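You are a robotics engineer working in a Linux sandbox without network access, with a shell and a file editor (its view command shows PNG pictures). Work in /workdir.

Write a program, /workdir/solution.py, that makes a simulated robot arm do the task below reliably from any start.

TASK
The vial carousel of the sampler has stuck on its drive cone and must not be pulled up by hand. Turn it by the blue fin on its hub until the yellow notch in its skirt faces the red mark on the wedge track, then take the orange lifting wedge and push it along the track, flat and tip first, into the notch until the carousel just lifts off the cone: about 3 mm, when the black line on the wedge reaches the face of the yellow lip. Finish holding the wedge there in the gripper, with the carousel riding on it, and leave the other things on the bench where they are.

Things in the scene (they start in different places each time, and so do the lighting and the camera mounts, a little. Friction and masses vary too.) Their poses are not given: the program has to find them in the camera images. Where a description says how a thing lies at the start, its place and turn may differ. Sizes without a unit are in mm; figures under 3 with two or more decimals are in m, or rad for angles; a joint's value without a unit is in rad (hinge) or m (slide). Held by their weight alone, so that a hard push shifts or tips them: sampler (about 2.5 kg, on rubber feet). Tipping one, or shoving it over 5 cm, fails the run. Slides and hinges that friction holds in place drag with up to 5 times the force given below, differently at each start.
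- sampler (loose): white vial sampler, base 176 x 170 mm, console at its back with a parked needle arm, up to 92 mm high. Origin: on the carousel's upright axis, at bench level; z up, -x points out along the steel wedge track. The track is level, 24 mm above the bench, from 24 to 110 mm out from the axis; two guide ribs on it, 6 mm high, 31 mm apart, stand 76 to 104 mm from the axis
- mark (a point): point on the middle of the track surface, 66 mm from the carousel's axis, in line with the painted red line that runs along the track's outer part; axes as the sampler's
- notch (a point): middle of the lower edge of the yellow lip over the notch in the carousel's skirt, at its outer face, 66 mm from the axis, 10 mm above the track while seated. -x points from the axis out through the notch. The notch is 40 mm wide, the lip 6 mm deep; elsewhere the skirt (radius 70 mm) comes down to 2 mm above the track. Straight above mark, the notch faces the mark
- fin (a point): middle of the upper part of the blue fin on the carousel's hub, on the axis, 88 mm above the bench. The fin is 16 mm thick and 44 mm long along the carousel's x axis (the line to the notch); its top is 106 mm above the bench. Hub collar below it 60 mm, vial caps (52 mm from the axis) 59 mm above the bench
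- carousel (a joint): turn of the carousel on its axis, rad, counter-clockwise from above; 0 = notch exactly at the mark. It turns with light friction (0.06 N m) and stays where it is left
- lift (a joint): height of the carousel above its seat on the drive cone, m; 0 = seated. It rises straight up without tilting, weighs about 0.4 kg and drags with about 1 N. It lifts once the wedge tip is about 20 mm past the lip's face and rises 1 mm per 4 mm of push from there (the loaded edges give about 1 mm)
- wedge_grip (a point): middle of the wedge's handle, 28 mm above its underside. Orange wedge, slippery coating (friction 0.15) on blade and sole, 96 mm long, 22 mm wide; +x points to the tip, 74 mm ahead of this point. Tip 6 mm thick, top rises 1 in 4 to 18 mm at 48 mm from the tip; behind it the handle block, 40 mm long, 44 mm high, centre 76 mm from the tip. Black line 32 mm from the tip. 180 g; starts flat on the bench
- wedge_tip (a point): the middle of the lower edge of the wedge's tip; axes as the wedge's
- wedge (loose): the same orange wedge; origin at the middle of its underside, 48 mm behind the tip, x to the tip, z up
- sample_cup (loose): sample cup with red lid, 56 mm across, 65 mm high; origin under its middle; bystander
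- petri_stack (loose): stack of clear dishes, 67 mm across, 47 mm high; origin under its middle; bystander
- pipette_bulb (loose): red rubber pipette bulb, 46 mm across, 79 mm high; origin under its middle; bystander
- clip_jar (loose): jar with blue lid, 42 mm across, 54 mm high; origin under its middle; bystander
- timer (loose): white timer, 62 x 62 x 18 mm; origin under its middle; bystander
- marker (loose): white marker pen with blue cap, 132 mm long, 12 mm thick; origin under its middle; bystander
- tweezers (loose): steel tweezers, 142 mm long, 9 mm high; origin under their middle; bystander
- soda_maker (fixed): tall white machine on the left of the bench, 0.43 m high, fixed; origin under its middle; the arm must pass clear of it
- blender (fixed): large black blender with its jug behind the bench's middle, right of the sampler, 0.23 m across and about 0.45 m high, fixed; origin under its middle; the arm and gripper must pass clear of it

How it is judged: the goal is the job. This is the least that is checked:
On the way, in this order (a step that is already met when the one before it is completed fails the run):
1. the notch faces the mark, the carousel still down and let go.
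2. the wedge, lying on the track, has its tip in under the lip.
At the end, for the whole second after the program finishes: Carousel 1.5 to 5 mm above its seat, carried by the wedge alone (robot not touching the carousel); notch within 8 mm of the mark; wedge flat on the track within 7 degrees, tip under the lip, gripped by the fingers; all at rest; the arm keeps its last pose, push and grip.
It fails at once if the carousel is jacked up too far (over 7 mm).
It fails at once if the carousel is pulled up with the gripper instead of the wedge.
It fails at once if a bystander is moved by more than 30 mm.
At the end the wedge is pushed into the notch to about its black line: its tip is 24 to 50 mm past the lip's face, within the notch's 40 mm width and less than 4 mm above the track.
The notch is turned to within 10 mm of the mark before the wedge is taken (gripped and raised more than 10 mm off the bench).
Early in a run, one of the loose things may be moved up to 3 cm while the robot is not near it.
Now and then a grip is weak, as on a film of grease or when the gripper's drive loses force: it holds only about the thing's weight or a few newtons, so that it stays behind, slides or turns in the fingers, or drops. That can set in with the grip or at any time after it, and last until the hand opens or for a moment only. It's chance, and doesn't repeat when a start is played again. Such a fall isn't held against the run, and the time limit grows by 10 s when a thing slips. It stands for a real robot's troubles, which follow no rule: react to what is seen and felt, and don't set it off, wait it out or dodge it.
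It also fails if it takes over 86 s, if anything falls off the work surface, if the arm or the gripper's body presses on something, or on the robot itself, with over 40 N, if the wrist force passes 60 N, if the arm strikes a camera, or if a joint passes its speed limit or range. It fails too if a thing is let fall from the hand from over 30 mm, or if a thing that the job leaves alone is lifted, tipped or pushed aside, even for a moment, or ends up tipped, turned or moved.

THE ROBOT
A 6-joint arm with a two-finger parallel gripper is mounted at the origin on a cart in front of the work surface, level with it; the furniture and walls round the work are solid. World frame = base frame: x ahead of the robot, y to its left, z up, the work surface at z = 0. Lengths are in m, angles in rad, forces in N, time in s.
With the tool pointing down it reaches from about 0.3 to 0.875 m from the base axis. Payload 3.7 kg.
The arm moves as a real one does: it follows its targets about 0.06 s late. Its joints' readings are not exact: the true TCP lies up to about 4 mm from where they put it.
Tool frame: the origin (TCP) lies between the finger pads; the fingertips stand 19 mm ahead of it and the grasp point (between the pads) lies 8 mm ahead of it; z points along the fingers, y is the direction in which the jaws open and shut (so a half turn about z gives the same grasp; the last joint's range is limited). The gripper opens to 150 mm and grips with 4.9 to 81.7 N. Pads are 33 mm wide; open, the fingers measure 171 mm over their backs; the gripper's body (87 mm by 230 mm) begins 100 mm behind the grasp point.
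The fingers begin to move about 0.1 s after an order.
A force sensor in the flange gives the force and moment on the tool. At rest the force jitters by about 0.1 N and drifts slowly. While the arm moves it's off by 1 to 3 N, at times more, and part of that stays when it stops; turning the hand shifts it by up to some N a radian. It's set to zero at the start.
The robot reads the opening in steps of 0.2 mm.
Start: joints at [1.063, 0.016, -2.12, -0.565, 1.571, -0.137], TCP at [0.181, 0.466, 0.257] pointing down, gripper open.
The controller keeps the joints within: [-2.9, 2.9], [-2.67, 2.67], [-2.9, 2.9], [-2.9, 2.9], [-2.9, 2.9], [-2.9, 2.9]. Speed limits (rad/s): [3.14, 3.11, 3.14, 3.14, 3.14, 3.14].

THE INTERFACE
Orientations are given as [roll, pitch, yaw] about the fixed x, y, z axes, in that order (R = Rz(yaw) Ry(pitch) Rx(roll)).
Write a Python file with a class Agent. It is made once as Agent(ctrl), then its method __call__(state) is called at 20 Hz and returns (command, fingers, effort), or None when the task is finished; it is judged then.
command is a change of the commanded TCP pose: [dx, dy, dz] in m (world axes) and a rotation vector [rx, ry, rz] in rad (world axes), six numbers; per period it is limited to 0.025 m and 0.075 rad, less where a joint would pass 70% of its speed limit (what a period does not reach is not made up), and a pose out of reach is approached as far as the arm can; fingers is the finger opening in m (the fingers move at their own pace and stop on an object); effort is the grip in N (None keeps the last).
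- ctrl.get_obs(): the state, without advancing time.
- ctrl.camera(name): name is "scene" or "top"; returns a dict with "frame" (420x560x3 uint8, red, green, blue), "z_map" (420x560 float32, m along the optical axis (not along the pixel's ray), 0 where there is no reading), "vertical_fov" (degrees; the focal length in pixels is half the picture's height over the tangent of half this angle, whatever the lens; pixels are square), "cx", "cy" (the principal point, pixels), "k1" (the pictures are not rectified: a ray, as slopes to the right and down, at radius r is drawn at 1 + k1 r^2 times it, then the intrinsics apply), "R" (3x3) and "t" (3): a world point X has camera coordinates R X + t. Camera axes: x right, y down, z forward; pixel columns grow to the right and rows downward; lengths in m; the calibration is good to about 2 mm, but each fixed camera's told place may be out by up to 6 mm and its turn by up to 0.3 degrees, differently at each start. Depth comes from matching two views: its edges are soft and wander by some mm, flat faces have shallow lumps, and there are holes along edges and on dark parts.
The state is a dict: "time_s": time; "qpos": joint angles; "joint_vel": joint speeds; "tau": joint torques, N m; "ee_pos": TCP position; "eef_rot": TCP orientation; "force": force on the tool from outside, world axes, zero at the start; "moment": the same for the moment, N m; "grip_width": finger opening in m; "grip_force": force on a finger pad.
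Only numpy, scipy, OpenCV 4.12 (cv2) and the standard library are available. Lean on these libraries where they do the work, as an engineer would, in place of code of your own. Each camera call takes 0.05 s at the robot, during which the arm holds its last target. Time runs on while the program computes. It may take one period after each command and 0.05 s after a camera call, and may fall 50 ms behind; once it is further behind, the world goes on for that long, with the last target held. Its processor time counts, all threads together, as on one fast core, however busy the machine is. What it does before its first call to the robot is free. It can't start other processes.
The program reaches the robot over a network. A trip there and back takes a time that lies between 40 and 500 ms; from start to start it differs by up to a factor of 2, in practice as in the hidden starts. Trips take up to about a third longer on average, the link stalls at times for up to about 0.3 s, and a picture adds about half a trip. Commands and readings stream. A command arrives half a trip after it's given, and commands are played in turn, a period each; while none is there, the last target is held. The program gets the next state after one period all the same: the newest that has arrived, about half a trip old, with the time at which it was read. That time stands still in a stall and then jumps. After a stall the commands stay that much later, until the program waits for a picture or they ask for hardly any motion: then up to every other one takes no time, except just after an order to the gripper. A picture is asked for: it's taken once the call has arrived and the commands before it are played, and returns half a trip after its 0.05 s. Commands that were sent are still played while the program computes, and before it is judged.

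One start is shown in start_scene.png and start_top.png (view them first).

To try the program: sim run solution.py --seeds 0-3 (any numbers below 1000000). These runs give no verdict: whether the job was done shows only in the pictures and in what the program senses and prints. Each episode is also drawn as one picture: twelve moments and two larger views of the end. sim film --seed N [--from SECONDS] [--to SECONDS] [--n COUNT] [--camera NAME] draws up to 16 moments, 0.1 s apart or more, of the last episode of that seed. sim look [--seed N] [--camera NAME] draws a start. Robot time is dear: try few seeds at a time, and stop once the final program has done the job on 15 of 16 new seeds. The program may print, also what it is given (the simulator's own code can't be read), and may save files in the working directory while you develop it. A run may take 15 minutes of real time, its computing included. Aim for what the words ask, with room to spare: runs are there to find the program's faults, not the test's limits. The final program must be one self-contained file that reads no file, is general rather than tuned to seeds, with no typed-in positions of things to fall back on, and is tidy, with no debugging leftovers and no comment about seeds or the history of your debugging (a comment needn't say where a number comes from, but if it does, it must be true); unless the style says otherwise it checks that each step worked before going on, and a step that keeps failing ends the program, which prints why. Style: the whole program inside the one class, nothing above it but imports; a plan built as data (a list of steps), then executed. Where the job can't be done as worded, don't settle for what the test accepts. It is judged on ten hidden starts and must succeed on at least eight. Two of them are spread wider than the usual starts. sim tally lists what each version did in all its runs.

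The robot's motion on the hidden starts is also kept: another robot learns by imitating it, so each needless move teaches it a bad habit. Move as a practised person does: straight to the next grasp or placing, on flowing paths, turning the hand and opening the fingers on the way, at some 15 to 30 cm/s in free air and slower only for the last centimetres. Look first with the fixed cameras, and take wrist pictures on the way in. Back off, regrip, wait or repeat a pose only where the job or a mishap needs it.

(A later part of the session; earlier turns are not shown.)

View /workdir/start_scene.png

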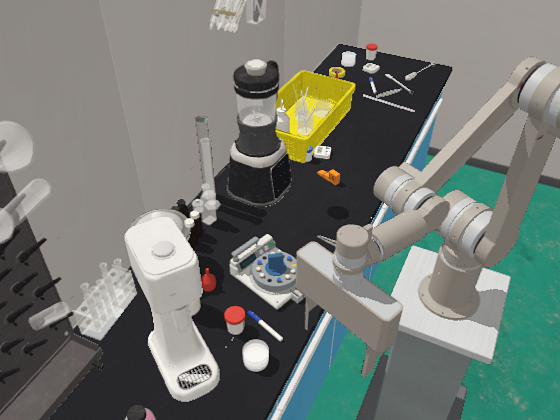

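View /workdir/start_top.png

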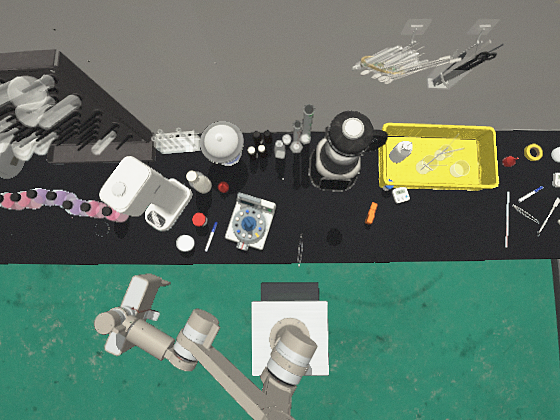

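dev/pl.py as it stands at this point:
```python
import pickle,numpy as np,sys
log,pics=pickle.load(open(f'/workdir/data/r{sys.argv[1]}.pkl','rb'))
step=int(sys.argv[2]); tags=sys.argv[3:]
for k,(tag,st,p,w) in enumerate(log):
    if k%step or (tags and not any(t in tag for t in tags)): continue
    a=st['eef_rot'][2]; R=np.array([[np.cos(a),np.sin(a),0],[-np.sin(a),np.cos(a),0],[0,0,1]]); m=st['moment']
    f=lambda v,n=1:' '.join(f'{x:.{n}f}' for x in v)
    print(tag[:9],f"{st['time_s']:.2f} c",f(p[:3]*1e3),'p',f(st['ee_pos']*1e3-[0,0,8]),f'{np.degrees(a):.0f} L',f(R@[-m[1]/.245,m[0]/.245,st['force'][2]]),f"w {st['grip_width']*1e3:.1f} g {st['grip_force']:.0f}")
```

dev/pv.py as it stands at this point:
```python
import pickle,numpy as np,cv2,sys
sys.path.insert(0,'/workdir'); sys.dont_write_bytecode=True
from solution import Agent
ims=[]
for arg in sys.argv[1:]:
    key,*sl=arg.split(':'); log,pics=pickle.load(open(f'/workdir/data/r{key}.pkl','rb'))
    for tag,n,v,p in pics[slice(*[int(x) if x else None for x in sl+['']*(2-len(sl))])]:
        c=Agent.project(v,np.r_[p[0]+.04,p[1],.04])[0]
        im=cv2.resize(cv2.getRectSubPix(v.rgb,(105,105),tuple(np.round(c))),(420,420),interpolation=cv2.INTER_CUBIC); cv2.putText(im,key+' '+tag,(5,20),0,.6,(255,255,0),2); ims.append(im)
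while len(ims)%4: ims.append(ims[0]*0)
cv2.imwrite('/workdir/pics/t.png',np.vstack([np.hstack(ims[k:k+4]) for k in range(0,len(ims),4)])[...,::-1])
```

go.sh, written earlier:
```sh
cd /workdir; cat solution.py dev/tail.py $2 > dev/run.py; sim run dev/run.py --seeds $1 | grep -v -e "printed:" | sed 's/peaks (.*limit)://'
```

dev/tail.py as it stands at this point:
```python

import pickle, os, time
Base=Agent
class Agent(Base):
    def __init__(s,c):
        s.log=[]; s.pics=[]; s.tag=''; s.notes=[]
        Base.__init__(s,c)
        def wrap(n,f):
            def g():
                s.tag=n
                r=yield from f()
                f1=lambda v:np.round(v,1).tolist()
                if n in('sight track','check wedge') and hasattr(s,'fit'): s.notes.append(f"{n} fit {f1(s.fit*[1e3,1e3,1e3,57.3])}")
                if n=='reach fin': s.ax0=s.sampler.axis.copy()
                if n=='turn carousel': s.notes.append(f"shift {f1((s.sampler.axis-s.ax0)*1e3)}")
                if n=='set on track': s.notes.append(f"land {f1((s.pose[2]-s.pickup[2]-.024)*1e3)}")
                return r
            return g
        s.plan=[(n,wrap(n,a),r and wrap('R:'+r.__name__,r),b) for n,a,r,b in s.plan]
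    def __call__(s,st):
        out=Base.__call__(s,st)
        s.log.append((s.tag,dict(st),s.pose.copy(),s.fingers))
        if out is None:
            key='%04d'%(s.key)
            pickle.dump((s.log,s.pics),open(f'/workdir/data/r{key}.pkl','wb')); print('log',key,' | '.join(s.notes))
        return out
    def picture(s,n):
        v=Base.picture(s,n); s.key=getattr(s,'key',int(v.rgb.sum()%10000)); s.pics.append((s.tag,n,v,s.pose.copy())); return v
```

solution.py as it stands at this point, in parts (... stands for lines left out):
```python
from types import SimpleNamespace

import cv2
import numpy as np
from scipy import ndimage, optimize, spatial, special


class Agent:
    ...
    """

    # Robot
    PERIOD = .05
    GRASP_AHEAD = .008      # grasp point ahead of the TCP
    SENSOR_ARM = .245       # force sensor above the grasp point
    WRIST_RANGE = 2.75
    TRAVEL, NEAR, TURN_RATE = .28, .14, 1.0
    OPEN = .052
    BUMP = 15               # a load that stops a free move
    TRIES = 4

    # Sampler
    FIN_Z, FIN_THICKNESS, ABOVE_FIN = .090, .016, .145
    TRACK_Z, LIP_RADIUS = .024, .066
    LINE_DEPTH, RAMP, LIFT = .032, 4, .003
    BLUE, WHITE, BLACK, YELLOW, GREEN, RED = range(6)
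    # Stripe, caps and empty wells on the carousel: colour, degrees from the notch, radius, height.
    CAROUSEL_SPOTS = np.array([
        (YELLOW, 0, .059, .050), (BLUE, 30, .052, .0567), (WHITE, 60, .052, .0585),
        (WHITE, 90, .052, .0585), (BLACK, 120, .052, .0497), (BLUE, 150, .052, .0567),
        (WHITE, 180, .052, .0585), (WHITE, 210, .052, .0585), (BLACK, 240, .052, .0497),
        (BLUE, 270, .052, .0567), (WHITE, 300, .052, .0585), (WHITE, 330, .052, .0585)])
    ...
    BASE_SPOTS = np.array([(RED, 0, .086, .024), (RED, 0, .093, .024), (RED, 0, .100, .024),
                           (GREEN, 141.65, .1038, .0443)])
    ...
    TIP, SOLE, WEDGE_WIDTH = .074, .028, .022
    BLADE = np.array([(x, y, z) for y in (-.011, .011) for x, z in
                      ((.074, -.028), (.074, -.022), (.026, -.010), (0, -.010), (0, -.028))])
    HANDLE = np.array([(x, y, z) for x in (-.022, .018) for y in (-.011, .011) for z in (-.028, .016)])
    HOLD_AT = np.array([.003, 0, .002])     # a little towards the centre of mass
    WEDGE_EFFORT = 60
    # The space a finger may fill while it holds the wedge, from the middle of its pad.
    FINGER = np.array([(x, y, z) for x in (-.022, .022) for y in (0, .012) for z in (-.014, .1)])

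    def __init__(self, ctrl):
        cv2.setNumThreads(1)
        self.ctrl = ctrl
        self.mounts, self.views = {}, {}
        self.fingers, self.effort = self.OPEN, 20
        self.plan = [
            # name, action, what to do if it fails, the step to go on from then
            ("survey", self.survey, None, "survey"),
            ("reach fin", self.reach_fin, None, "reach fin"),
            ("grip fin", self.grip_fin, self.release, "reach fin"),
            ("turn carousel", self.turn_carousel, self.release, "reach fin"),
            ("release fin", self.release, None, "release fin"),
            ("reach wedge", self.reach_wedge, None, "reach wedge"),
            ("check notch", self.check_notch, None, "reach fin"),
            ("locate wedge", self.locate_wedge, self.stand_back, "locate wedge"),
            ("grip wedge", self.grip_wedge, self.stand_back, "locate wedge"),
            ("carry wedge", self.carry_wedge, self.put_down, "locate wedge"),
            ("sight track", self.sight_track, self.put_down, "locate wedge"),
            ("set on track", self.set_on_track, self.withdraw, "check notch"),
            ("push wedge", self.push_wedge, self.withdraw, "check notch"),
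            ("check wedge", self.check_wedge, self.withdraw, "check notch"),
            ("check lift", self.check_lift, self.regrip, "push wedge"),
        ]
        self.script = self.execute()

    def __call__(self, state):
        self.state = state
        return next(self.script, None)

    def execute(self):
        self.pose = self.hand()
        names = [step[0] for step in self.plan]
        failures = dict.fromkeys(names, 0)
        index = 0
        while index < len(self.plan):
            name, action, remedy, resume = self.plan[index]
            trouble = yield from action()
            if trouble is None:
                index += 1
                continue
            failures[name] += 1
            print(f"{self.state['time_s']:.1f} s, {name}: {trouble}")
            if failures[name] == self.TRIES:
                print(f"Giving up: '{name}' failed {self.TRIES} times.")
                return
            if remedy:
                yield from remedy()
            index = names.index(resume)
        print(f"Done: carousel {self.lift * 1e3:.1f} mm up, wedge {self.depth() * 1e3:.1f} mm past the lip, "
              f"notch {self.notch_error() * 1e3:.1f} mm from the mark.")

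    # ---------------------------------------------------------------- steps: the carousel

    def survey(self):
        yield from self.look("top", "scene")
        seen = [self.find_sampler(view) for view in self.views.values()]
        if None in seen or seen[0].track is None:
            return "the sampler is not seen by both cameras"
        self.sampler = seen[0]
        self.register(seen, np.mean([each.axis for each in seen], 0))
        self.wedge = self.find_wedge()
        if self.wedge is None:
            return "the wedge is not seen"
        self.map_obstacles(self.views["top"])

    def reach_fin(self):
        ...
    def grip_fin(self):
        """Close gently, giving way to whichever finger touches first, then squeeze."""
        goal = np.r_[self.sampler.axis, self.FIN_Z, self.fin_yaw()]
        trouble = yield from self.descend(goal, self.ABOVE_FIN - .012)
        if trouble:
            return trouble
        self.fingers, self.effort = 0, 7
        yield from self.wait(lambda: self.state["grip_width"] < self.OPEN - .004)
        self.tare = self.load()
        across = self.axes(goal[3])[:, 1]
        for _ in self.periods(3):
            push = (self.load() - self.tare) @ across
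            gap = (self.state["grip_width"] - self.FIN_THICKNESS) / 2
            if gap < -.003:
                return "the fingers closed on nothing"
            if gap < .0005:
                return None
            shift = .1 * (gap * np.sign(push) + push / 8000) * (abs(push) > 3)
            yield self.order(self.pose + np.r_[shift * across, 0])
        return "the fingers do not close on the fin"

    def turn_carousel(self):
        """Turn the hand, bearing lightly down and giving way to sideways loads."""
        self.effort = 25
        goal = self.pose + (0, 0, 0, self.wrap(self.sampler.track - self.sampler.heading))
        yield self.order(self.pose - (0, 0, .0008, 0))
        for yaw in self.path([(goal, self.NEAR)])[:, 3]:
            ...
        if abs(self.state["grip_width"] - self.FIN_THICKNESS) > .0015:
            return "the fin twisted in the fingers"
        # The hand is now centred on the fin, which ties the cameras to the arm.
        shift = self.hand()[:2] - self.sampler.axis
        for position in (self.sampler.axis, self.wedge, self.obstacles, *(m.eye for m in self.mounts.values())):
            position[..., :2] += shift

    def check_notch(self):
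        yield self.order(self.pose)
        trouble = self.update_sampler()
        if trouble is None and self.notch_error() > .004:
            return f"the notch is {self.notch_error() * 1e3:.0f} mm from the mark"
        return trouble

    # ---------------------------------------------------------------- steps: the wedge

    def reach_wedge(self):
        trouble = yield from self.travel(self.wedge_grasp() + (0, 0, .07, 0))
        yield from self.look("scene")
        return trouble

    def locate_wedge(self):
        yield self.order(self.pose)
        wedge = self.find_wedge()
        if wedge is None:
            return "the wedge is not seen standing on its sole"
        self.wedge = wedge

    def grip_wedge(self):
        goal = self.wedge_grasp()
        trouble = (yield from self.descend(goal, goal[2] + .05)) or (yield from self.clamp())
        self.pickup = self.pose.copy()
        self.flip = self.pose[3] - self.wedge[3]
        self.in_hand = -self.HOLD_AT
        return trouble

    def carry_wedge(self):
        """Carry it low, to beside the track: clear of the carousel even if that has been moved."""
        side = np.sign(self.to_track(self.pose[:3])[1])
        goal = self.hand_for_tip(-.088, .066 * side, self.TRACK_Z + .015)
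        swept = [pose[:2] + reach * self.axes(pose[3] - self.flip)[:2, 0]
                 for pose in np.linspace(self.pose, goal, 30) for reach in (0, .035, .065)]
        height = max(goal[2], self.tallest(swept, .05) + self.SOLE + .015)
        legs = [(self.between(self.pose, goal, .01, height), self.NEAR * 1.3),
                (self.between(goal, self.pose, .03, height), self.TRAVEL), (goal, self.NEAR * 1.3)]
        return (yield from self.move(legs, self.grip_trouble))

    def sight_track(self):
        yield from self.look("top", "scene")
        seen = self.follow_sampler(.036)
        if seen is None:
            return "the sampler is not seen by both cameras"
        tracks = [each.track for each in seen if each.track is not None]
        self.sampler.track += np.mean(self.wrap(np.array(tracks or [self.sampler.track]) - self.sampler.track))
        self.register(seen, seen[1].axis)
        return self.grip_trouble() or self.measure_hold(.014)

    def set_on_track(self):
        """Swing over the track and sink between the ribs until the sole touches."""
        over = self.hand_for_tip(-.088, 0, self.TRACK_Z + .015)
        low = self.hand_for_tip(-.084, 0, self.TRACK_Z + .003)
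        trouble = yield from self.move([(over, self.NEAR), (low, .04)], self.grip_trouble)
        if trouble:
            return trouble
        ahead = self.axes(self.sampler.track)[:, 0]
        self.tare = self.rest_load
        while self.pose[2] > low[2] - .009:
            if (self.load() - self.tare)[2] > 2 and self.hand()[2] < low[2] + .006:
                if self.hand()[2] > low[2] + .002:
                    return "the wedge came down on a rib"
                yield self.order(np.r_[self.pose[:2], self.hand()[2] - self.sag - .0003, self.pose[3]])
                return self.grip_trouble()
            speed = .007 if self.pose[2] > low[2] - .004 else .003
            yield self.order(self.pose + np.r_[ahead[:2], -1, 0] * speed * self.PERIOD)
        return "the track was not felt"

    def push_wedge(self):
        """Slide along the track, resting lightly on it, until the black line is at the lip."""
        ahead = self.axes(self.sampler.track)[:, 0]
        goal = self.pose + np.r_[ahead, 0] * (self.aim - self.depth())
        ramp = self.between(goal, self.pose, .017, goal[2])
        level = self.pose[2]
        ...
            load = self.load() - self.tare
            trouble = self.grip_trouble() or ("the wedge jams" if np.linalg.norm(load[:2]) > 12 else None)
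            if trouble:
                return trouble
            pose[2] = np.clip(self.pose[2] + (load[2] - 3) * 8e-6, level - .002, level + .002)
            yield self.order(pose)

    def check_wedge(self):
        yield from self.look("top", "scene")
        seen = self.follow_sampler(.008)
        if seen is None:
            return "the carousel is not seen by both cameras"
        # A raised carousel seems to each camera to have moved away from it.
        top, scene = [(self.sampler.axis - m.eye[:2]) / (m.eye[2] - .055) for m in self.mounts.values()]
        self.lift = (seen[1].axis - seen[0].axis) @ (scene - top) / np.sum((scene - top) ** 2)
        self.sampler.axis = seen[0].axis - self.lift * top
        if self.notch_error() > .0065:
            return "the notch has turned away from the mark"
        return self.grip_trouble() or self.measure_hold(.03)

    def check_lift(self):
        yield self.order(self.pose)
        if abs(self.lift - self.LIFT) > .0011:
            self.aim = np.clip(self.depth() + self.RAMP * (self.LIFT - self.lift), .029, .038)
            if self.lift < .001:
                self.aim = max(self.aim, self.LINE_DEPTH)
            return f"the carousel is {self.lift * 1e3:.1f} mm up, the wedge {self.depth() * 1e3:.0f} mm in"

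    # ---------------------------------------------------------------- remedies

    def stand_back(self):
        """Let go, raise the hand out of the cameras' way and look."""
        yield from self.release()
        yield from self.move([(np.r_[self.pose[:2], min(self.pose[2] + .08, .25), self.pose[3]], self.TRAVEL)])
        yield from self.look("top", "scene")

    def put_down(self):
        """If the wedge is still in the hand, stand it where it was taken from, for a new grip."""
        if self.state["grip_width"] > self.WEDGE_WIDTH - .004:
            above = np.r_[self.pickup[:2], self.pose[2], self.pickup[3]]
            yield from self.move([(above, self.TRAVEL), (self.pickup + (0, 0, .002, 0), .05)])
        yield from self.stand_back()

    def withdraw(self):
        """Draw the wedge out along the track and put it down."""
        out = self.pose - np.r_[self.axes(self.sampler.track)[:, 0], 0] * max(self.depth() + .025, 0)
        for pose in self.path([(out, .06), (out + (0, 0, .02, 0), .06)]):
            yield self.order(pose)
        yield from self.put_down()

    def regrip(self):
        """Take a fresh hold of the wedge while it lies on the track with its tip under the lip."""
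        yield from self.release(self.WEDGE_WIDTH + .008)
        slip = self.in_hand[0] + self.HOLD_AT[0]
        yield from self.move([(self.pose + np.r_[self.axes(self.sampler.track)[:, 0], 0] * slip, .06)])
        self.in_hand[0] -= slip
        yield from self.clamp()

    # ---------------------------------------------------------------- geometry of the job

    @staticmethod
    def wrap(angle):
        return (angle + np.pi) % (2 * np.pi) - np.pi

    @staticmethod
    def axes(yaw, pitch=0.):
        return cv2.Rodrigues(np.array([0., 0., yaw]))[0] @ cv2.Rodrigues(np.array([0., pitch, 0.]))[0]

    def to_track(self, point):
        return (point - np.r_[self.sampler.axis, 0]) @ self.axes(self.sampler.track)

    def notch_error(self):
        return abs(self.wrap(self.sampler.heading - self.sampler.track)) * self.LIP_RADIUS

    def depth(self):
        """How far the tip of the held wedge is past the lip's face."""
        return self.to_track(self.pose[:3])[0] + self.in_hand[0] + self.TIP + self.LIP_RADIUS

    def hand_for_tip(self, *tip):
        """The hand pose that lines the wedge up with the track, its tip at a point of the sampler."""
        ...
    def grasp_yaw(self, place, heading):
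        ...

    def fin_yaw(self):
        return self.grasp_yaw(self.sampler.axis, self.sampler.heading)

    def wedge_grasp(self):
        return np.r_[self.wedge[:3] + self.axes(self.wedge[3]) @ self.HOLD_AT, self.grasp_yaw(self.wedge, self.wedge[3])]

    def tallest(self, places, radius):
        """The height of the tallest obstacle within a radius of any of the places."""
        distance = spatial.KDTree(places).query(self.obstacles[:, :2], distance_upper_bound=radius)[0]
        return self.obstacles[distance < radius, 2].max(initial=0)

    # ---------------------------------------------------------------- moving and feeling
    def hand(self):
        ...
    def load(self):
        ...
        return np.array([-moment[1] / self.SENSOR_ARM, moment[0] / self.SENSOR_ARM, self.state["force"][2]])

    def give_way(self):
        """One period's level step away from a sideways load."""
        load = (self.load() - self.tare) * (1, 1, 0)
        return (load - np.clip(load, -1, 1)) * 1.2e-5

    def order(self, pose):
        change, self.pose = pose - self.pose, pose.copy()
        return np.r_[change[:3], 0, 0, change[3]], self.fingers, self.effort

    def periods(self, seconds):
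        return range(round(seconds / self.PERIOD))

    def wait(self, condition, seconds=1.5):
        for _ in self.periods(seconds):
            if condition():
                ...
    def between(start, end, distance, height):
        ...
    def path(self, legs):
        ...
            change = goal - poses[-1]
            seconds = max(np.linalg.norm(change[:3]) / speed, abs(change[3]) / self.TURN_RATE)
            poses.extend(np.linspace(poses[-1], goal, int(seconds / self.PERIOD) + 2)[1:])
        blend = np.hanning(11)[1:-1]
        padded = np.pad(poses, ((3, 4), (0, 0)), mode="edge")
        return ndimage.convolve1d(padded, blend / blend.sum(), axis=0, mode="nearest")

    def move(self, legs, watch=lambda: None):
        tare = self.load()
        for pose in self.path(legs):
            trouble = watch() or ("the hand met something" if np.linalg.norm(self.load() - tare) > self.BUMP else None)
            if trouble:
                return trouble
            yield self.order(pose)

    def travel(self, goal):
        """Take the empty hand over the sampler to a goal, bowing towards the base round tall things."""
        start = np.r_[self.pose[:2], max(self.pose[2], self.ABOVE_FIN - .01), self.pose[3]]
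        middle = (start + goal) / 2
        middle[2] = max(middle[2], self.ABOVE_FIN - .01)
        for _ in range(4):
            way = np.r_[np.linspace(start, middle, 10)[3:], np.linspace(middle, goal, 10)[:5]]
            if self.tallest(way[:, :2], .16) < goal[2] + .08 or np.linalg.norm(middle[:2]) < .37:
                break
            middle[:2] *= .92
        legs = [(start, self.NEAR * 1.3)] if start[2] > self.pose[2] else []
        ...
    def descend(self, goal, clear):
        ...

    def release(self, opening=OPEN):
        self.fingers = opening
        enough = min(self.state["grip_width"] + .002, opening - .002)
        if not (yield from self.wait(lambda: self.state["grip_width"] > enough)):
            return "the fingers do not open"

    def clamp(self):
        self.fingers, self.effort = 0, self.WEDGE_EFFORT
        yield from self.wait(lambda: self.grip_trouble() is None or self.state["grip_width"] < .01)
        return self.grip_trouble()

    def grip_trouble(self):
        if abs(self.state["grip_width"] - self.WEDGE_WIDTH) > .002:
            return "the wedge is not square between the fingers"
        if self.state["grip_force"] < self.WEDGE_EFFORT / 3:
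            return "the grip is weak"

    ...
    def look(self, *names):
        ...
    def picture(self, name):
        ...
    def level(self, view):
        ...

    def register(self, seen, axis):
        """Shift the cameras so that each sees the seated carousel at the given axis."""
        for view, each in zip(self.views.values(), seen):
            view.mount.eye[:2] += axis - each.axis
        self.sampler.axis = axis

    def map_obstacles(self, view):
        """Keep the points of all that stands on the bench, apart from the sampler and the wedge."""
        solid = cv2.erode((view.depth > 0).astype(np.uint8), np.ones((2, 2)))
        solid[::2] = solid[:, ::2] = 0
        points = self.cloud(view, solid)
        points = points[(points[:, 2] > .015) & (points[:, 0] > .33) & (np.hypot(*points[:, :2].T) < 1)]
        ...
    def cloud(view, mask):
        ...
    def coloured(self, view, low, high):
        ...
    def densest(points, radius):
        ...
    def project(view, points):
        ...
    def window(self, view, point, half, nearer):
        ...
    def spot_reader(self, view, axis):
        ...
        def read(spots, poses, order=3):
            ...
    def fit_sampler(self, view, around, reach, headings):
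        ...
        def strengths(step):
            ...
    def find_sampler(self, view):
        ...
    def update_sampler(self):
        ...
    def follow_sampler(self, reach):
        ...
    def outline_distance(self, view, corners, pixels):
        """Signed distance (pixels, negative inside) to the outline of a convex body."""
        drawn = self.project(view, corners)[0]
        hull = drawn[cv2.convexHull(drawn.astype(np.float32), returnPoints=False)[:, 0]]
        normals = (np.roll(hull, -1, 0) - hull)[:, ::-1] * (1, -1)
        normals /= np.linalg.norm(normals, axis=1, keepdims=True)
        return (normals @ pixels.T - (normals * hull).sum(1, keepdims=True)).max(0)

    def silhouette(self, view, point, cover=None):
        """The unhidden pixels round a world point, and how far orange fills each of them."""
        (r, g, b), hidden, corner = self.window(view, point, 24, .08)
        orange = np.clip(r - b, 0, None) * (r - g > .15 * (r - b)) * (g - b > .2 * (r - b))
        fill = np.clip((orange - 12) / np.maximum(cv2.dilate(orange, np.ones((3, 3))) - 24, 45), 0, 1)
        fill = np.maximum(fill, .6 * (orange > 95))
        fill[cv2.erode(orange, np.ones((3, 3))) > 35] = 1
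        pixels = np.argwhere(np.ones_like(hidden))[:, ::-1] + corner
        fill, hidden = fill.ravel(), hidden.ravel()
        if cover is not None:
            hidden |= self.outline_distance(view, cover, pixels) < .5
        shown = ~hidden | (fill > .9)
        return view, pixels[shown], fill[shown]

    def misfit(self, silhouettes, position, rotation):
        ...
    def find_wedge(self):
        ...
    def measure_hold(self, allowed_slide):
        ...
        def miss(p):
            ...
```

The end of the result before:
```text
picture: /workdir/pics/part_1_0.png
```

```bash
cd /workdir; python3 - <<'E'
import pickle
log,pics=pickle.load(open('/workdir/data/r1069.pkl','rb'))
last=None
for tag,st,p,w in log:
    k=(tag,round(st['grip_force']))
    if k!=last and 10<st['time_s']<42: print(f"{st['time_s']:.2f}",tag,round(st['grip_force'],1),round(st['grip_width']*1e3,1),end=' ; ')
    last=k
E
echo; python3 dev/pl.py 1069 2 "set on" push | awk '$3>36.0 && $3<40 || $4>36.0 && $4<40'; python3 dev/pv.py 1069:10:14
```

View /workdir/pics/t.png

```text
11.03 carry wedge 59.9 21.7 ; 11.22 carry wedge 38.3 21.7 ; 11.28 carry wedge 25.9 21.9 ; 11.33 carry wedge 25.1 21.9 ; 13.38 sight track 25.0 21.9 ; 14.07 set on track 25.0 21.9 ; 17.57 R:withdraw 25.0 21.9 ; 21.93 R:withdraw 0.0 23.2 ; 23.37 check notch 0.0 52.1 ; 23.42 locate wedge 0.0 52.1 ; 23.46 grip wedge 0.0 52.1 ; 24.97 carry wedge 59.9 21.7 ; 26.27 R:put_down 18.9 21.9 ; 26.32 R:put_down 10.0 21.9 ; 26.37 R:put_down 60.0 21.7 ; 28.77 R:put_down 0.0 24.5 ; 30.15 locate wedge 0.0 52.1 ; 30.15 grip wedge 0.0 52.1 ; 31.88 carry wedge 59.7 21.7 ; 34.23 sight track 59.7 21.7 ; 34.93 set on track 59.7 21.7 ; 36.98 push wedge 59.7 21.7 ; 39.18 check wedge 59.7 21.7 ; 39.86 R:withdraw 59.7 21.7 ; 
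set on tr 36.08 c 401.3 127.4 57.0 p 399.7 128.7 61.7 -19 L 1.4 -1.0 -0.6 w 21.7 g 60
set on tr 36.18 c 401.7 127.3 56.7 p 400.5 128.2 58.7 -19 L 1.5 -1.0 -1.3 w 21.7 g 60
set on tr 36.27 c 402.3 127.0 56.0 p 400.9 127.8 57.4 -19 L 1.4 -1.0 -1.2 w 21.7 g 60
set on tr 36.38 c 403.0 126.8 55.2 p 401.3 127.8 57.3 -19 L 1.5 -1.0 -0.9 w 21.7 g 60
set on tr 36.48 c 403.6 126.6 54.5 p 401.8 127.6 57.3 -19 L 1.3 -1.1 -1.3 w 21.7 g 60
set on tr 36.58 c 404.3 126.3 53.8 p 402.6 127.4 56.7 -19 L 1.4 -1.0 -0.8 w 21.7 g 60
set on tr 36.68 c 405.0 126.1 53.1 p 403.3 127.2 55.9 -19 L 1.4 -1.1 -1.4 w 21.7 g 60
set on tr 36.78 c 405.4 125.9 52.6 p 404.0 126.9 55.1 -19 L 1.4 -1.0 -1.1 w 21.7 g 60
set on tr 36.88 c 405.7 125.8 52.3 p 404.7 126.7 54.4 -19 L 1.4 -1.0 -0.9 w 21.7 g 60
push wedg 36.98 c 405.8 125.8 53.0 p 405.7 126.6 54.0 -19 L 1.4 -1.1 3.2 w 21.7 g 60
push wedg 37.08 c 406.2 125.7 53.1 p 406.5 126.5 53.9 -19 L 1.4 -1.2 5.8 w 21.7 g 60
push wedg 37.18 c 407.8 125.1 53.1 p 406.9 126.4 53.9 -19 L 1.5 -1.3 4.6 w 21.7 g 60
push wedg 37.28 c 410.5 124.2 53.2 p 406.8 126.4 53.9 -19 L 2.1 -0.3 4.2 w 21.7 g 60
push wedg 37.38 c 413.6 123.1 53.2 p 407.2 126.2 53.9 -19 L 1.2 -0.9 6.6 w 21.7 g 60
push wedg 37.48 c 416.7 122.0 53.3 p 408.9 125.6 54.0 -19 L 1.2 -1.0 5.0 w 21.7 g 60
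push wedg 37.58 c 419.9 120.9 53.3 p 411.6 124.5 54.1 -19 L 1.3 -1.0 2.7 w 21.7 g 60
push wedg 37.68 c 423.0 119.8 53.3 p 414.7 123.3 54.2 -19 L 1.3 -1.1 0.7 w 21.7 g 60
push wedg 37.78 c 426.2 118.7 53.3 p 417.8 122.1 54.2 -19 L 1.3 -1.0 0.6 w 21.7 g 60
push wedg 37.88 c 429.3 117.6 53.3 p 421.0 121.0 54.3 -19 L 1.2 -1.0 1.6 w 21.7 g 60
push wedg 37.98 c 431.9 116.6 53.3 p 424.3 120.0 54.2 -19 L 1.1 -1.0 1.7 w 21.7 g 60
push wedg 38.08 c 434.1 115.9 53.3 p 427.2 119.0 54.3 -19 L 1.0 -1.0 3.1 w 21.7 g 60
push wedg 38.17 c 435.9 115.3 53.3 p 430.3 117.9 54.3 -19 L 1.0 -1.0 3.8 w 21.7 g 60
push wedg 38.28 c 437.5 114.7 53.4 p 433.1 116.9 54.3 -19 L 0.9 -1.0 3.6 w 21.7 g 60
push wedg 38.38 c 439.2 114.1 53.4 p 435.1 116.2 54.3 -19 L 0.1 -0.9 6.0 w 21.7 g 60
push wedg 38.48 c 440.9 113.5 53.5 p 436.7 115.7 54.3 -19 L -1.1 -0.9 6.9 w 21.7 g 60
push wedg 38.58 c 442.6 112.9 53.6 p 438.2 115.2 54.3 -19 L -2.4 -1.0 8.1 w 21.7 g 60
push wedg 38.68 c 444.3 112.3 53.7 p 439.7 114.7 54.3 -19 L -3.5 -0.9 8.9 w 21.7 g 60
push wedg 38.78 c 446.0 111.7 53.9 p 441.2 114.3 54.3 -19 L -4.6 -1.0 9.7 w 21.7 g 60
push wedg 38.88 c 447.4 111.2 54.0 p 442.7 113.8 54.3 -19 L -5.8 -1.0 10.4 w 21.7 g 60
push wedg 38.98 c 448.2 110.9 54.1 p 444.1 113.3 54.4 -19 L -5.9 -0.7 9.8 w 21.7 g 60
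push wedg 39.08 c 448.5 110.8 54.2 p 445.7 112.7 54.4 -19 L -5.6 -0.6 8.9 w 21.7 g 60
```

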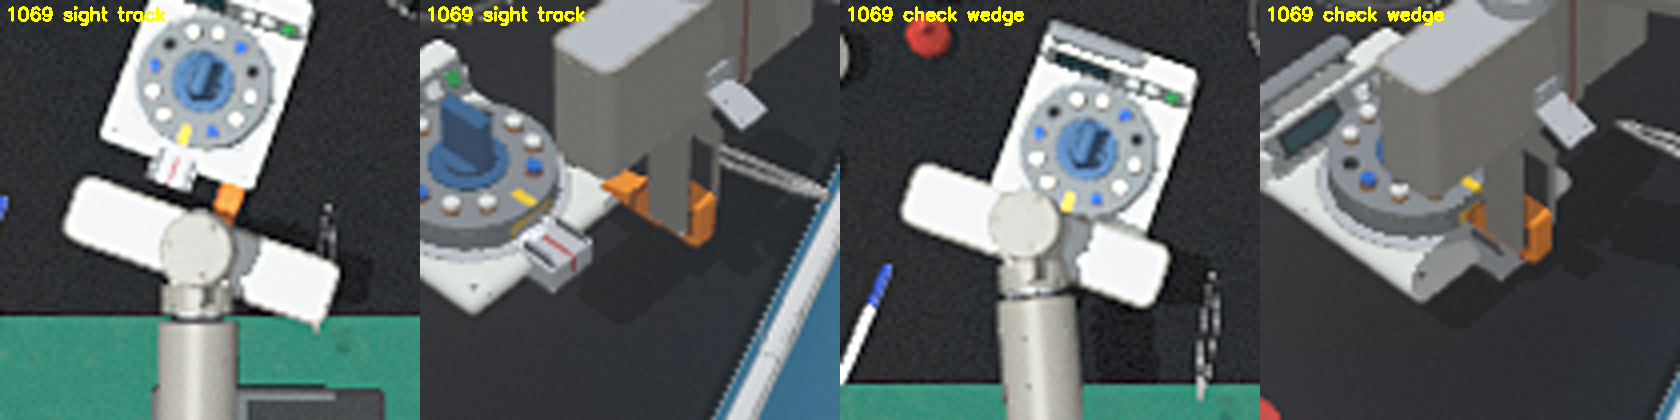

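```bash
cd /workdir; cat > dev/ed.py <<'E'
import re
P='/workdir/solution.py'
src=open(P).read()
def rep(a,b):
    global src
    assert src.count(a)==1,(src.count(a),a)
    src=src.replace(a,b)
def meth(name,new):
    global src
    m=re.search(r'    def %s\(.*?(?=\n\n    (def |@|# ---)|\Z)'%name,src,re.S); assert m,name
    src=src[:m.start()]+new.strip('\n')+src[m.end():]
def save(): open(P,'w').write(src.rstrip('\n')+'\n')
E
cat > dev/e1.py <<'E'
import ed,re
from ed import rep,meth
rep("from types import SimpleNamespace","from types import GeneratorType, SimpleNamespace")
rep("    LINE_DEPTH, RAMP, LIFT = .032, 4, .003\n","    LIFT, RAMP = .003, 4\n    DEPTH = .034            # the black line, and what the loaded edges give\n")
meth("__init__",'''
    def __init__(self, ctrl):
        cv2.setNumThreads(1)
        self.ctrl = ctrl
        self.mounts, self.views = {}, {}
        self.fingers, self.effort = self.OPEN, 20
        self.firm_at = 0
        # A remedy is an action and the step to go on from; the first whose action works is used.
        retake_fin = [(self.release, "reach fin")]
        fetch_wedge = [(self.stand_back, "locate wedge")]
        retake_wedge = [(self.regrip_on_bench, "carry wedge")] + fetch_wedge
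        start_again = [(self.withdraw, "carry wedge")] + fetch_wedge
        push_again = [(self.regrip_on_track, "push wedge")] + start_again
        self.plan = [
            ("survey", self.survey, []),
            ("reach fin", self.reach_fin, []),
            ("grip fin", self.grip_fin, retake_fin),
            ("turn carousel", self.turn_carousel, retake_fin),
            ("release fin", self.release, []),
            ("reach wedge", self.reach_wedge, []),
            ("check notch", self.check_notch, retake_fin),
            ("locate wedge", self.locate_wedge, fetch_wedge),
            ("grip wedge", self.grip_wedge, fetch_wedge),
            ("carry wedge", self.carry_wedge, retake_wedge),
            ("sight track", self.sight_track, [(self.put_aside, "reach fin")]),
            ("check hold", self.check_hold, retake_wedge),
            ("set on track", self.set_on_track, start_again),
            ("push wedge", self.push_wedge, push_again),
            ("check wedge", self.check_wedge, push_again),
            ("check lift", self.check_lift, [(self.correct_aim, "push wedge")]),
        ]
        self.script = self.execute()
''')
meth("__call__",'''
    def __call__(self, state):
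        self.state = state
        if state["grip_force"] > .8 * self.effort:
            self.firm_at = state["time_s"]
        return next(self.script, None)
''')
meth("execute",'''
    def execute(self):
        self.pose, self.stride = self.hand(), np.zeros(4)
        names = [name for name, _, _ in self.plan]
        failures = dict.fromkeys(names, 0)
        index = 0
        while index < len(self.plan):
            name, action, remedies = self.plan[index]
            trouble = yield from self.perform(action)
            if trouble is None:
                index += 1
                continue
            failures[name] += 1
            print(f"{self.state['time_s']:.1f} s, {name}: {trouble}")
            if failures[name] == self.TRIES:
                print(f"Giving up: '{name}' failed {self.TRIES} times.")
                return
            for remedy, resume in remedies:
                if (yield from self.perform(remedy)) is None:
                    index = names.index(resume)
                    break
        print(f"Done: carousel {self.lift * 1e3:.1f} mm up, wedge {self.depth() * 1e3:.1f} mm past the lip, "
              f"notch {self.notch_error() * 1e3:.1f} mm from the mark.")

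    @staticmethod
    def perform(action):
        outcome = action()
        return (yield from outcome) if isinstance(outcome, GeneratorType) else outcome
''')
rep('''        trouble = yield from self.descend(goal, self.ABOVE_FIN - .012)
        if trouble:
            return trouble
        self.fingers, self.effort = 0, 7
        yield from self.wait(lambda: self.state["grip_width"] < self.OPEN - .004)
''','''        trouble = yield from self.descend(goal, self.ABOVE_FIN - .012, effort=7)
        if trouble:
            return trouble
''')
meth("check_notch",'''
    def check_notch(self):
        return self.update_sampler() or self.notch_trouble(.004)
''')
meth("locate_wedge",'''
    def locate_wedge(self):
        wedge = self.find_wedge()
        if wedge is None:
            return "the wedge is not seen standing on its sole"
        self.wedge = wedge
''')
meth("grip_wedge",'''
    def grip_wedge(self):
        self.pickup = self.wedge_grasp()
        self.flip = self.pickup[3] - self.wedge[3]
        self.in_hand = -self.HOLD_AT
        trouble = yield from self.descend(self.pickup, self.pickup[2] + .05, self.WEDGE_EFFORT)
        return trouble or (yield from self.clamp())
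''')
meth("carry_wedge",'''
    def carry_wedge(self):
        """Carry it low, to beside the track: clear of the carousel even if that has been moved."""
        side = np.copysign(.066, self.to_track(self.pose[:3])[1])
        goal = self.hand_for_tip(-.088, side, self.TRACK_Z + .015)
        self.carry_z = max(goal[2], self.tallest(self.footprints(np.linspace(self.pose, goal, 30)), .05) + self.SOLE + .015)
        legs = [(self.between(self.pose, goal, .01, self.carry_z), self.BRISK),
                (self.between(goal, self.pose, .03, self.carry_z), self.TRAVEL), (goal, self.BRISK)]
        return (yield from self.move(legs, self.grip_trouble))
''')
meth("sight_track",'''
    def sight_track(self):
        yield from self.look("top", "scene")
        seen = self.follow_sampler(.036)
        if seen is None:
            return "the sampler is not seen by both cameras"
        tracks = [each.track for each in seen if each.track is not None] or [self.sampler.track]
        self.sampler.track += np.mean(self.wrap(np.array(tracks) - self.sampler.track))
        self.register(seen, seen[1].axis)
        return self.notch_trouble(.005)

    def check_hold(self):
        """See where the wedge sits between the fingers, and that it has not slipped or turned."""
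        if self.grip_trouble():
            return self.grip_trouble()
        *place, pitch = self.fit_hold(self.views.values(), spread=(.02, .001, .002, .5))
        self.in_hand[:2] = place[:2]
        slide, _, rise = place + self.HOLD_AT
        if abs(slide) > .011 or abs(rise) > .005 or abs(pitch) > np.radians(4):
            return (f"the wedge has slipped in the fingers: {slide * 1e3:.0f} mm along, "
                    f"{-rise * 1e3:.0f} mm down, {np.degrees(pitch):.0f} degrees")
''')
rep("self.TRACK_Z + .003)","self.TRACK_Z + .0025)")
rep("        self.tare = self.rest_load\n","        self.tare, self.aim = self.rest_load, self.DEPTH\n")
meth("check_wedge",'''
    def check_wedge(self):
        """Measure the carousel's lift and how far the wedge has really gone in."""
        yield from self.look("top", "scene")
        seen = self.follow_sampler(.008)
        if seen is None:
            return "the carousel is not seen by both cameras"
        # A raised carousel seems to each camera to have moved away from it.
        top, scene = [(self.sampler.axis - m.eye[:2]) / (m.eye[2] - .055) for m in self.mounts.values()]
        self.lift = (seen[1].axis - seen[0].axis) @ (scene - top) / np.sum((scene - top) ** 2)
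        self.sampler.axis = seen[0].axis - self.lift * top
        slide = self.slide_on_track()
        if abs(slide) > .004 and abs(self.lift - self.LIFT) > .001:
            return f"the wedge has slid {abs(slide) * 1e3:.0f} mm in the fingers"
        return self.grip_trouble() or self.notch_trouble(.007)
''')
meth("check_lift",'''
    def check_lift(self):
        if not .0021 < self.lift < .0042:
            return f"the carousel is {self.lift * 1e3:.1f} mm up"
''')
meth("put_down",'''
    def put_down(self):
        """Stand the wedge on the first bare piece of bench on the way back to where it lay."""
        if self.state["grip_width"] < self.WEDGE_WIDTH - .004:
            return "the wedge is not in the hand"
        for goal in np.linspace(self.pose, self.pickup, 50):
            sole = self.footprints([goal])
            by_sampler = np.all(abs(self.to_track(np.c_[sole, np.zeros(len(sole))])[:, :2]) < (.14, .115), axis=1)
            if self.bare_bench.query(sole)[0].max() < .006 and not by_sampler.any():
                break
        goal[2] = self.pickup[2] + .0005
        height = self.carry_z if np.linalg.norm((goal - self.pose)[:2]) > .02 else self.pose[2]
        yield from self.move([(self.between(self.pose, goal, .02, height), self.BRISK),
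                              (np.r_[goal[:2], height, goal[3]], self.BRISK), (goal, .07)])

    def put_aside(self):
        yield from self.put_down()
        return (yield from self.release())

    def regrip(self):
        """Open a little, centre the hand on the handle again and take a fresh hold."""
        yield from self.release(self.WEDGE_WIDTH + .012)
        slide = self.in_hand[0] + self.HOLD_AT[0]
        if abs(slide) > .003:
            yield from self.move([(self.pose + np.r_[self.axes(self.pose[3] - self.flip)[:, 0], 0] * slide, .07)])
            self.in_hand[0] -= slide
        return (yield from self.clamp())

    def regrip_on_bench(self):
        trouble = yield from self.put_down()
        if trouble or self.pose[2] > self.pickup[2] + .001:
            return trouble or "the wedge does not stand flat"
        return (yield from self.regrip())
''')
meth("withdraw",'''
    def withdraw(self):
        """Draw the wedge out along the track and take it afresh on the bench."""
        out = self.pose - np.r_[self.axes(self.sampler.track)[:, 0], 0] * max(self.depth() + .022, 0)
        for pose in self.path([(out, .07), (np.r_[out[:2], self.pickup[2] + self.TRACK_Z + .015, out[3]], .07)]):
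            yield self.order(pose)
        return (yield from self.regrip_on_bench())
''')
ed.src=ed.src.replace('''    def regrip(self):
        """Take a fresh''','''    def regrip_on_track(self):
        """Take a fresh''')
meth("regrip_on_track",'''
    def regrip_on_track(self):
        """Take the wedge afresh where it lies, if the lip holds it there without the hand."""
        if self.state["grip_width"] < self.WEDGE_WIDTH - .004 or self.depth() < .016:
            return "the wedge is not under the lip"
        yield from self.look("scene")
        self.in_hand[0] += self.slide_on_track()
        if self.depth() < .016:
            return "the wedge is not under the lip"
        return self.notch_trouble(.007) or (yield from self.regrip())

    def correct_aim(self):
        self.aim = np.clip(self.depth() + self.RAMP * (self.LIFT - self.lift), self.DEPTH - .006, self.DEPTH + .008)
''')
rep('''    def depth(self):''','''    def notch_trouble(self, allowed):
        if self.notch_error() > allowed:
            return f"the notch is {self.notch_error() * 1e3:.0f} mm from the mark"

    def depth(self):''')
rep('''    def tallest(self''','''    def footprints(self, poses):
        """Points of the bench under the held wedge, for each of some hand poses."""
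        return np.array([pose[:2] + reach * self.axes(pose[3] - self.flip)[:2, 0]
                         for pose in poses for reach in (-.015, .01, .035, .06)])

    def tallest(self''')
meth("order",'''
    def order(self, pose):
        self.stride, self.pose = pose - self.pose, pose.copy()
        return np.r_[self.stride[:3], 0, 0, self.stride[3]], self.fingers, self.effort
''')
meth("move",'''
    def move(self, legs, watch=lambda: None):
        """Follow the legs; stop dead on a bump, and brake softly if the watch reports trouble."""
        tare = self.load()
        for pose in self.path(legs):
            if np.linalg.norm(self.load() - tare) > self.BUMP:
                return "the hand met something"
            trouble = watch()
            if trouble:
                for stride in np.linspace(self.stride, 0, 6)[1:-1]:
                    yield self.order(self.pose + stride)
                return trouble
            yield self.order(pose)
''')
meth("descend",'''
    def descend(self, goal, clear, effort):
        """Come down on a grasp, lined up with it from the clear height on, and start closing."""
        def close_when_near():
            if self.pose[2] < goal[2] + .004:
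                self.fingers, self.effort = 0, effort
        return (yield from self.move([(np.r_[goal[:2], clear, goal[3]], self.BRISK), (goal, self.NEAR)], close_when_near))
''')
meth("clamp",'''
    def clamp(self):
        self.fingers, self.effort = 0, self.WEDGE_EFFORT
        yield from self.wait(lambda: self.firm_at == self.state["time_s"] or self.state["grip_width"] < .01)
        return self.grip_trouble()
''')
rep('''        if self.state["grip_force"] < self.WEDGE_EFFORT / 3:
            return "the grip is weak"''','''        if self.state["time_s"] > self.firm_at + .3:
            return "the grip has lost its force"''')
ed.src=ed.src.replace("self.NEAR * 1.3","self.BRISK")
rep("TRAVEL, NEAR, TURN_RATE = .28, .14, 1.0","TRAVEL, BRISK, NEAR, TURN_RATE = .28, .19, .14, 1.0")
rep("self.map_obstacles(","self.map_bench(")
meth("map_obstacles",'''
    def map_bench(self, view):
        """Note where the bench is bare, and what stands on it besides the sampler and the wedge."""
        points = self.cloud(view, cv2.erode(cv2.inRange(view.rgb, (0, 0, 0), (85, 85, 85)), np.ones((11, 11))))
        self.bare_bench = spatial.KDTree(points[abs(points[:, 2]) < .01, :2])
        solid = np.zeros(view.depth.shape, bool)
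        solid[::2, ::2] = True
        points = self.cloud(view, solid)
        front_edge = np.percentile(self.bare_bench.data[:, 0], 1)
        points = points[(points[:, 2] > .015) & (points[:, 0] > front_edge + .02) & (np.hypot(*points[:, :2].T) < 1)]
        on_sampler = np.all(abs(self.to_track(points)[:, :2]) < (.13, .1), axis=1)
        local = (points - self.wedge[:3]) @ self.axes(self.wedge[3])
        on_wedge = np.all(abs(local[:, :2] - (.026, 0)) < (.062, .025), axis=1)
        self.obstacles = points[~on_sampler & ~on_wedge]
''')
rep("def silhouette(self, view, point, cover=None):","def silhouette(self, view, point, covers=()):")
rep("        if cover is not None:\n","        for cover in covers:\n")
meth("measure_hold",'''
    def fit_hold(self, views, spread, covers=()):
        """The held wedge's place (x, y, z) from the grasp point and its pitch, each free by its spread."""
        hand, yaw = self.pose[:3], self.pose[3] - self.flip
        frame = self.axes(yaw)
        silhouettes = []
        for view in views:
            side = np.sign((view.mount.eye - hand) @ frame[:, 1])
            finger = (self.FINGER + (0, self.WEDGE_WIDTH / 2, 0)) * (1, side, 1) @ frame.T + hand
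            silhouettes.append(self.silhouette(view, hand + frame @ (.02, 0, -.015), [finger, *covers]))
        expected = np.r_[self.in_hand, 0]

        def miss(change):
            *place, pitch = expected + change
            return np.r_[self.misfit(silhouettes, hand + frame @ place, self.axes(yaw, pitch)), .3 * change / spread]
        return expected + optimize.least_squares(miss, np.zeros(4), x_scale=(.001, .001, .001, .03), ftol=1e-4).x

    def slide_on_track(self):
        """How far the wedge on the track has slid in the fingers; ribs and carousel hide its blade."""
        corners = np.array([(x, y, z) for x in (-.106, 0) for y in (-.02, .02) for z in (self.TRACK_Z, .05)])
        cover = corners @ self.axes(self.sampler.track).T + np.r_[self.sampler.axis, 0]
        return self.fit_hold([self.views["scene"]], (.02, .0002, .0002, .002), [cover])[0] - self.in_hand[0]
''')
ed.save()
E
cd dev; python3 e1.py; cat > tail.py <<'E'

import pickle, os, time
Base=Agent
class Agent(Base):
    def __init__(s,c):
        s.log=[]; s.pics=[]; s.tag=''; s.notes=[]
        Base.__init__(s,c)
    def perform(s,f):
        n=s.tag=f.__name__
        r=yield from Base.perform(f)
        f1=lambda v:np.round(v,1).tolist()
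        if n=='reach_fin': s.ax0=s.sampler.axis.copy()
        if n=='turn_carousel': s.notes.append(f"shift {f1((s.sampler.axis-s.ax0)*1e3)}")
        if n=='carry_wedge' and s.carry_z>.07: s.notes.append(f"carry {s.carry_z:.3f}")
        if n=='set_on_track': s.notes.append(f"land {f1((s.pose[2]-s.pickup[2]-.024)*1e3)}")
        if n=='push_wedge': s.notes.append(f"F {f1((s.load()-s.tare)@s.axes(s.sampler.track))}")
        if n in('regrip_on_bench','regrip_on_track','withdraw','stand_back','put_aside','right_wedge'): s.notes.append(f"{n}:{r}")
        return r
    def fit_hold(s,*a,**k):
        r=Base.fit_hold(s,*a,**k); s.notes.append(f"fit {np.round(r*[1e3,1e3,1e3,57.3],1).tolist()}"); return r
    def __call__(s,st):
        out=Base.__call__(s,st)
        s.log.append((s.tag,dict(st),s.pose.copy(),s.fingers))
        if out is None:
            pickle.dump((s.log,s.pics),open(f'/workdir/data/r{s.key}.pkl','wb')); print('log',s.key,' | '.join(s.notes))
        return out
    def picture(s,n):
        v=Base.picture(s,n); s.key=getattr(s,'key',int(v.rgb.sum()%10000)); s.pics.append((s.tag,n,v,s.pose.copy())); return v
E
sed -i 's/-e "printed:"/-e "printed:" -e "drawn, pic"/' go.sh; bash go.sh 0-7
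```

```text
seed 0: ran (24.19 s)
   {'wrist_N': 13.01, 'joint_speed': 0.3}
    18.6 s, check lift: the carousel is 1.3 mm up
    20.0 s, check lift: the carousel is 1.9 mm up
    21.2 s, check lift: the carousel is 5.1 mm up
    Done: carousel 3.6 mm up, wedge 33.6 mm past the lip, notch 1.1 mm from the mark.
    log 5660 shift [0.8, 1.3] | fit [-1.8, 0.4, 0.0, -1.3] | land -1.5 | F [-6.5, 0.6, 8.2] | fit [-1.8, 0.5, -2.0, -0.0] | F [-5.6, 0.4, 3.6] | fit [-2.9, 0.4, -2.0, -0.0] | F [-5.4, 0.3, 3.2] | fit [-3.0, 0.5, -2.0, 0.0] | F [-0.6, 0.0, -2.0] | fit [-1.1, 0.4, -2.0, -0.0]
seed 1: ran (17.62 s)
   {'wrist_N': 10.91, 'joint_speed': 0.31}
    Done: carousel 2.9 mm up, wedge 33.9 mm past the lip, notch 1.1 mm from the mark.
    log 9445 shift [1.4, -0.3] | fit [-3.7, -0.1, -1.2, 1.1] | land -0.2 | F [-4.5, 0.2, 6.0] | fit [-4.3, -0.1, -2.0, -0.0]
seed 2: ran (19.58 s, 0.05 s of it while the program computed)
   {'wrist_N': 10.31, 'joint_speed': 0.31}
    Done: carousel 2.7 mm up, wedge 33.9 mm past the lip, notch 0.5 mm from the mark.
    log 6161 shift [1.4, -1.8] | fit [-1.2, 1.1, -1.6, 3.0] | land 2.9 | F [-3.8, 0.1, 5.4] | fit [-1.2, 1.4, -2.2, -0.0]
seed 3: ran (21.27 s)
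   {'wrist_N': 38.24, 'joint_speed': 0.3}
    11.7 s, check hold: the wedge has slipped in the fingers: 0 mm along, 2 mm down, 6 degrees
    Done: carousel 2.4 mm up, wedge 34.0 mm past the lip, notch 0.7 mm from the mark.
    log 2202 shift [0.8, -1.3] | fit [-2.8, 1.5, -3.6, 6.4] | regrip_on_bench:None | fit [-0.2, 1.4, -2.5, 1.3] | land 1.0 | F [-5.2, 0.0, 5.4] | fit [0.1, 1.4, -2.0, -0.0]
seed 4: ran (19.3 s)
   {'wrist_N': 9.03, 'joint_speed': 0.32}
    Done: carousel 2.4 mm up, wedge 34.0 mm past the lip, notch 0.2 mm from the mark.
    log 575 shift [1.1, -1.4] | fit [-4.8, 1.4, -1.5, 1.4] | land 2.4 | F [-3.7, 0.1, 6.3] | fit [-6.3, 1.5, -2.1, -0.0]
seed 5: ran (21.62 s)
   {'wrist_N': 12.51, 'joint_speed': 0.31}
    17.6 s, check lift: the carousel is 1.6 mm up
    18.9 s, check lift: the carousel is 1.7 mm up
    Done: carousel 3.1 mm up, wedge 42.0 mm past the lip, notch 1.1 mm from the mark.
    log 6018 shift [0.7, -1.4] | fit [-1.3, 0.3, 0.5, 0.5] | land -1.5 | F [-6.2, 0.3, 8.4] | fit [-1.6, 0.3, -2.0, 0.0] | F [-5.3, 0.3, 4.1] | fit [-2.8, 0.4, -2.1, 0.0] | F [-5.1, 0.2, 3.1] | fit [-2.3, 0.4, -2.1, 0.0]
seed 6: ran (20.12 s, 0.05 s of it while the program computed)
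   {'wrist_N': 10.9, 'joint_speed': 0.31}
    Done: carousel 2.6 mm up, wedge 33.8 mm past the lip, notch 1.0 mm from the mark.
    log 5105 shift [3.0, -2.0] | fit [-4.3, 0.6, -1.1, 0.1] | land -0.9 | F [-4.8, 0.4, 7.6] | fit [-4.6, 0.8, -2.2, 0.0]
seed 7: ran (20.69 s)
   {'wrist_N': 9.0, 'joint_speed': 0.32}
    18.0 s, check lift: the carousel is 0.8 mm up
    Done: carousel 2.5 mm up, wedge 41.6 mm past the lip, notch 1.0 mm from the mark.
    log 3627 shift [0.5, 0.5] | carry 0.095 | fit [-2.4, 0.2, -1.6, -0.8] | land -2.3 | F [-3.8, 0.3, 0.5] | fit [-2.6, 0.3, -2.1, 0.0] | F [-4.2, 0.1, 0.6] | fit [-2.2, 0.2, -2.0, -0.0]
8 run
```

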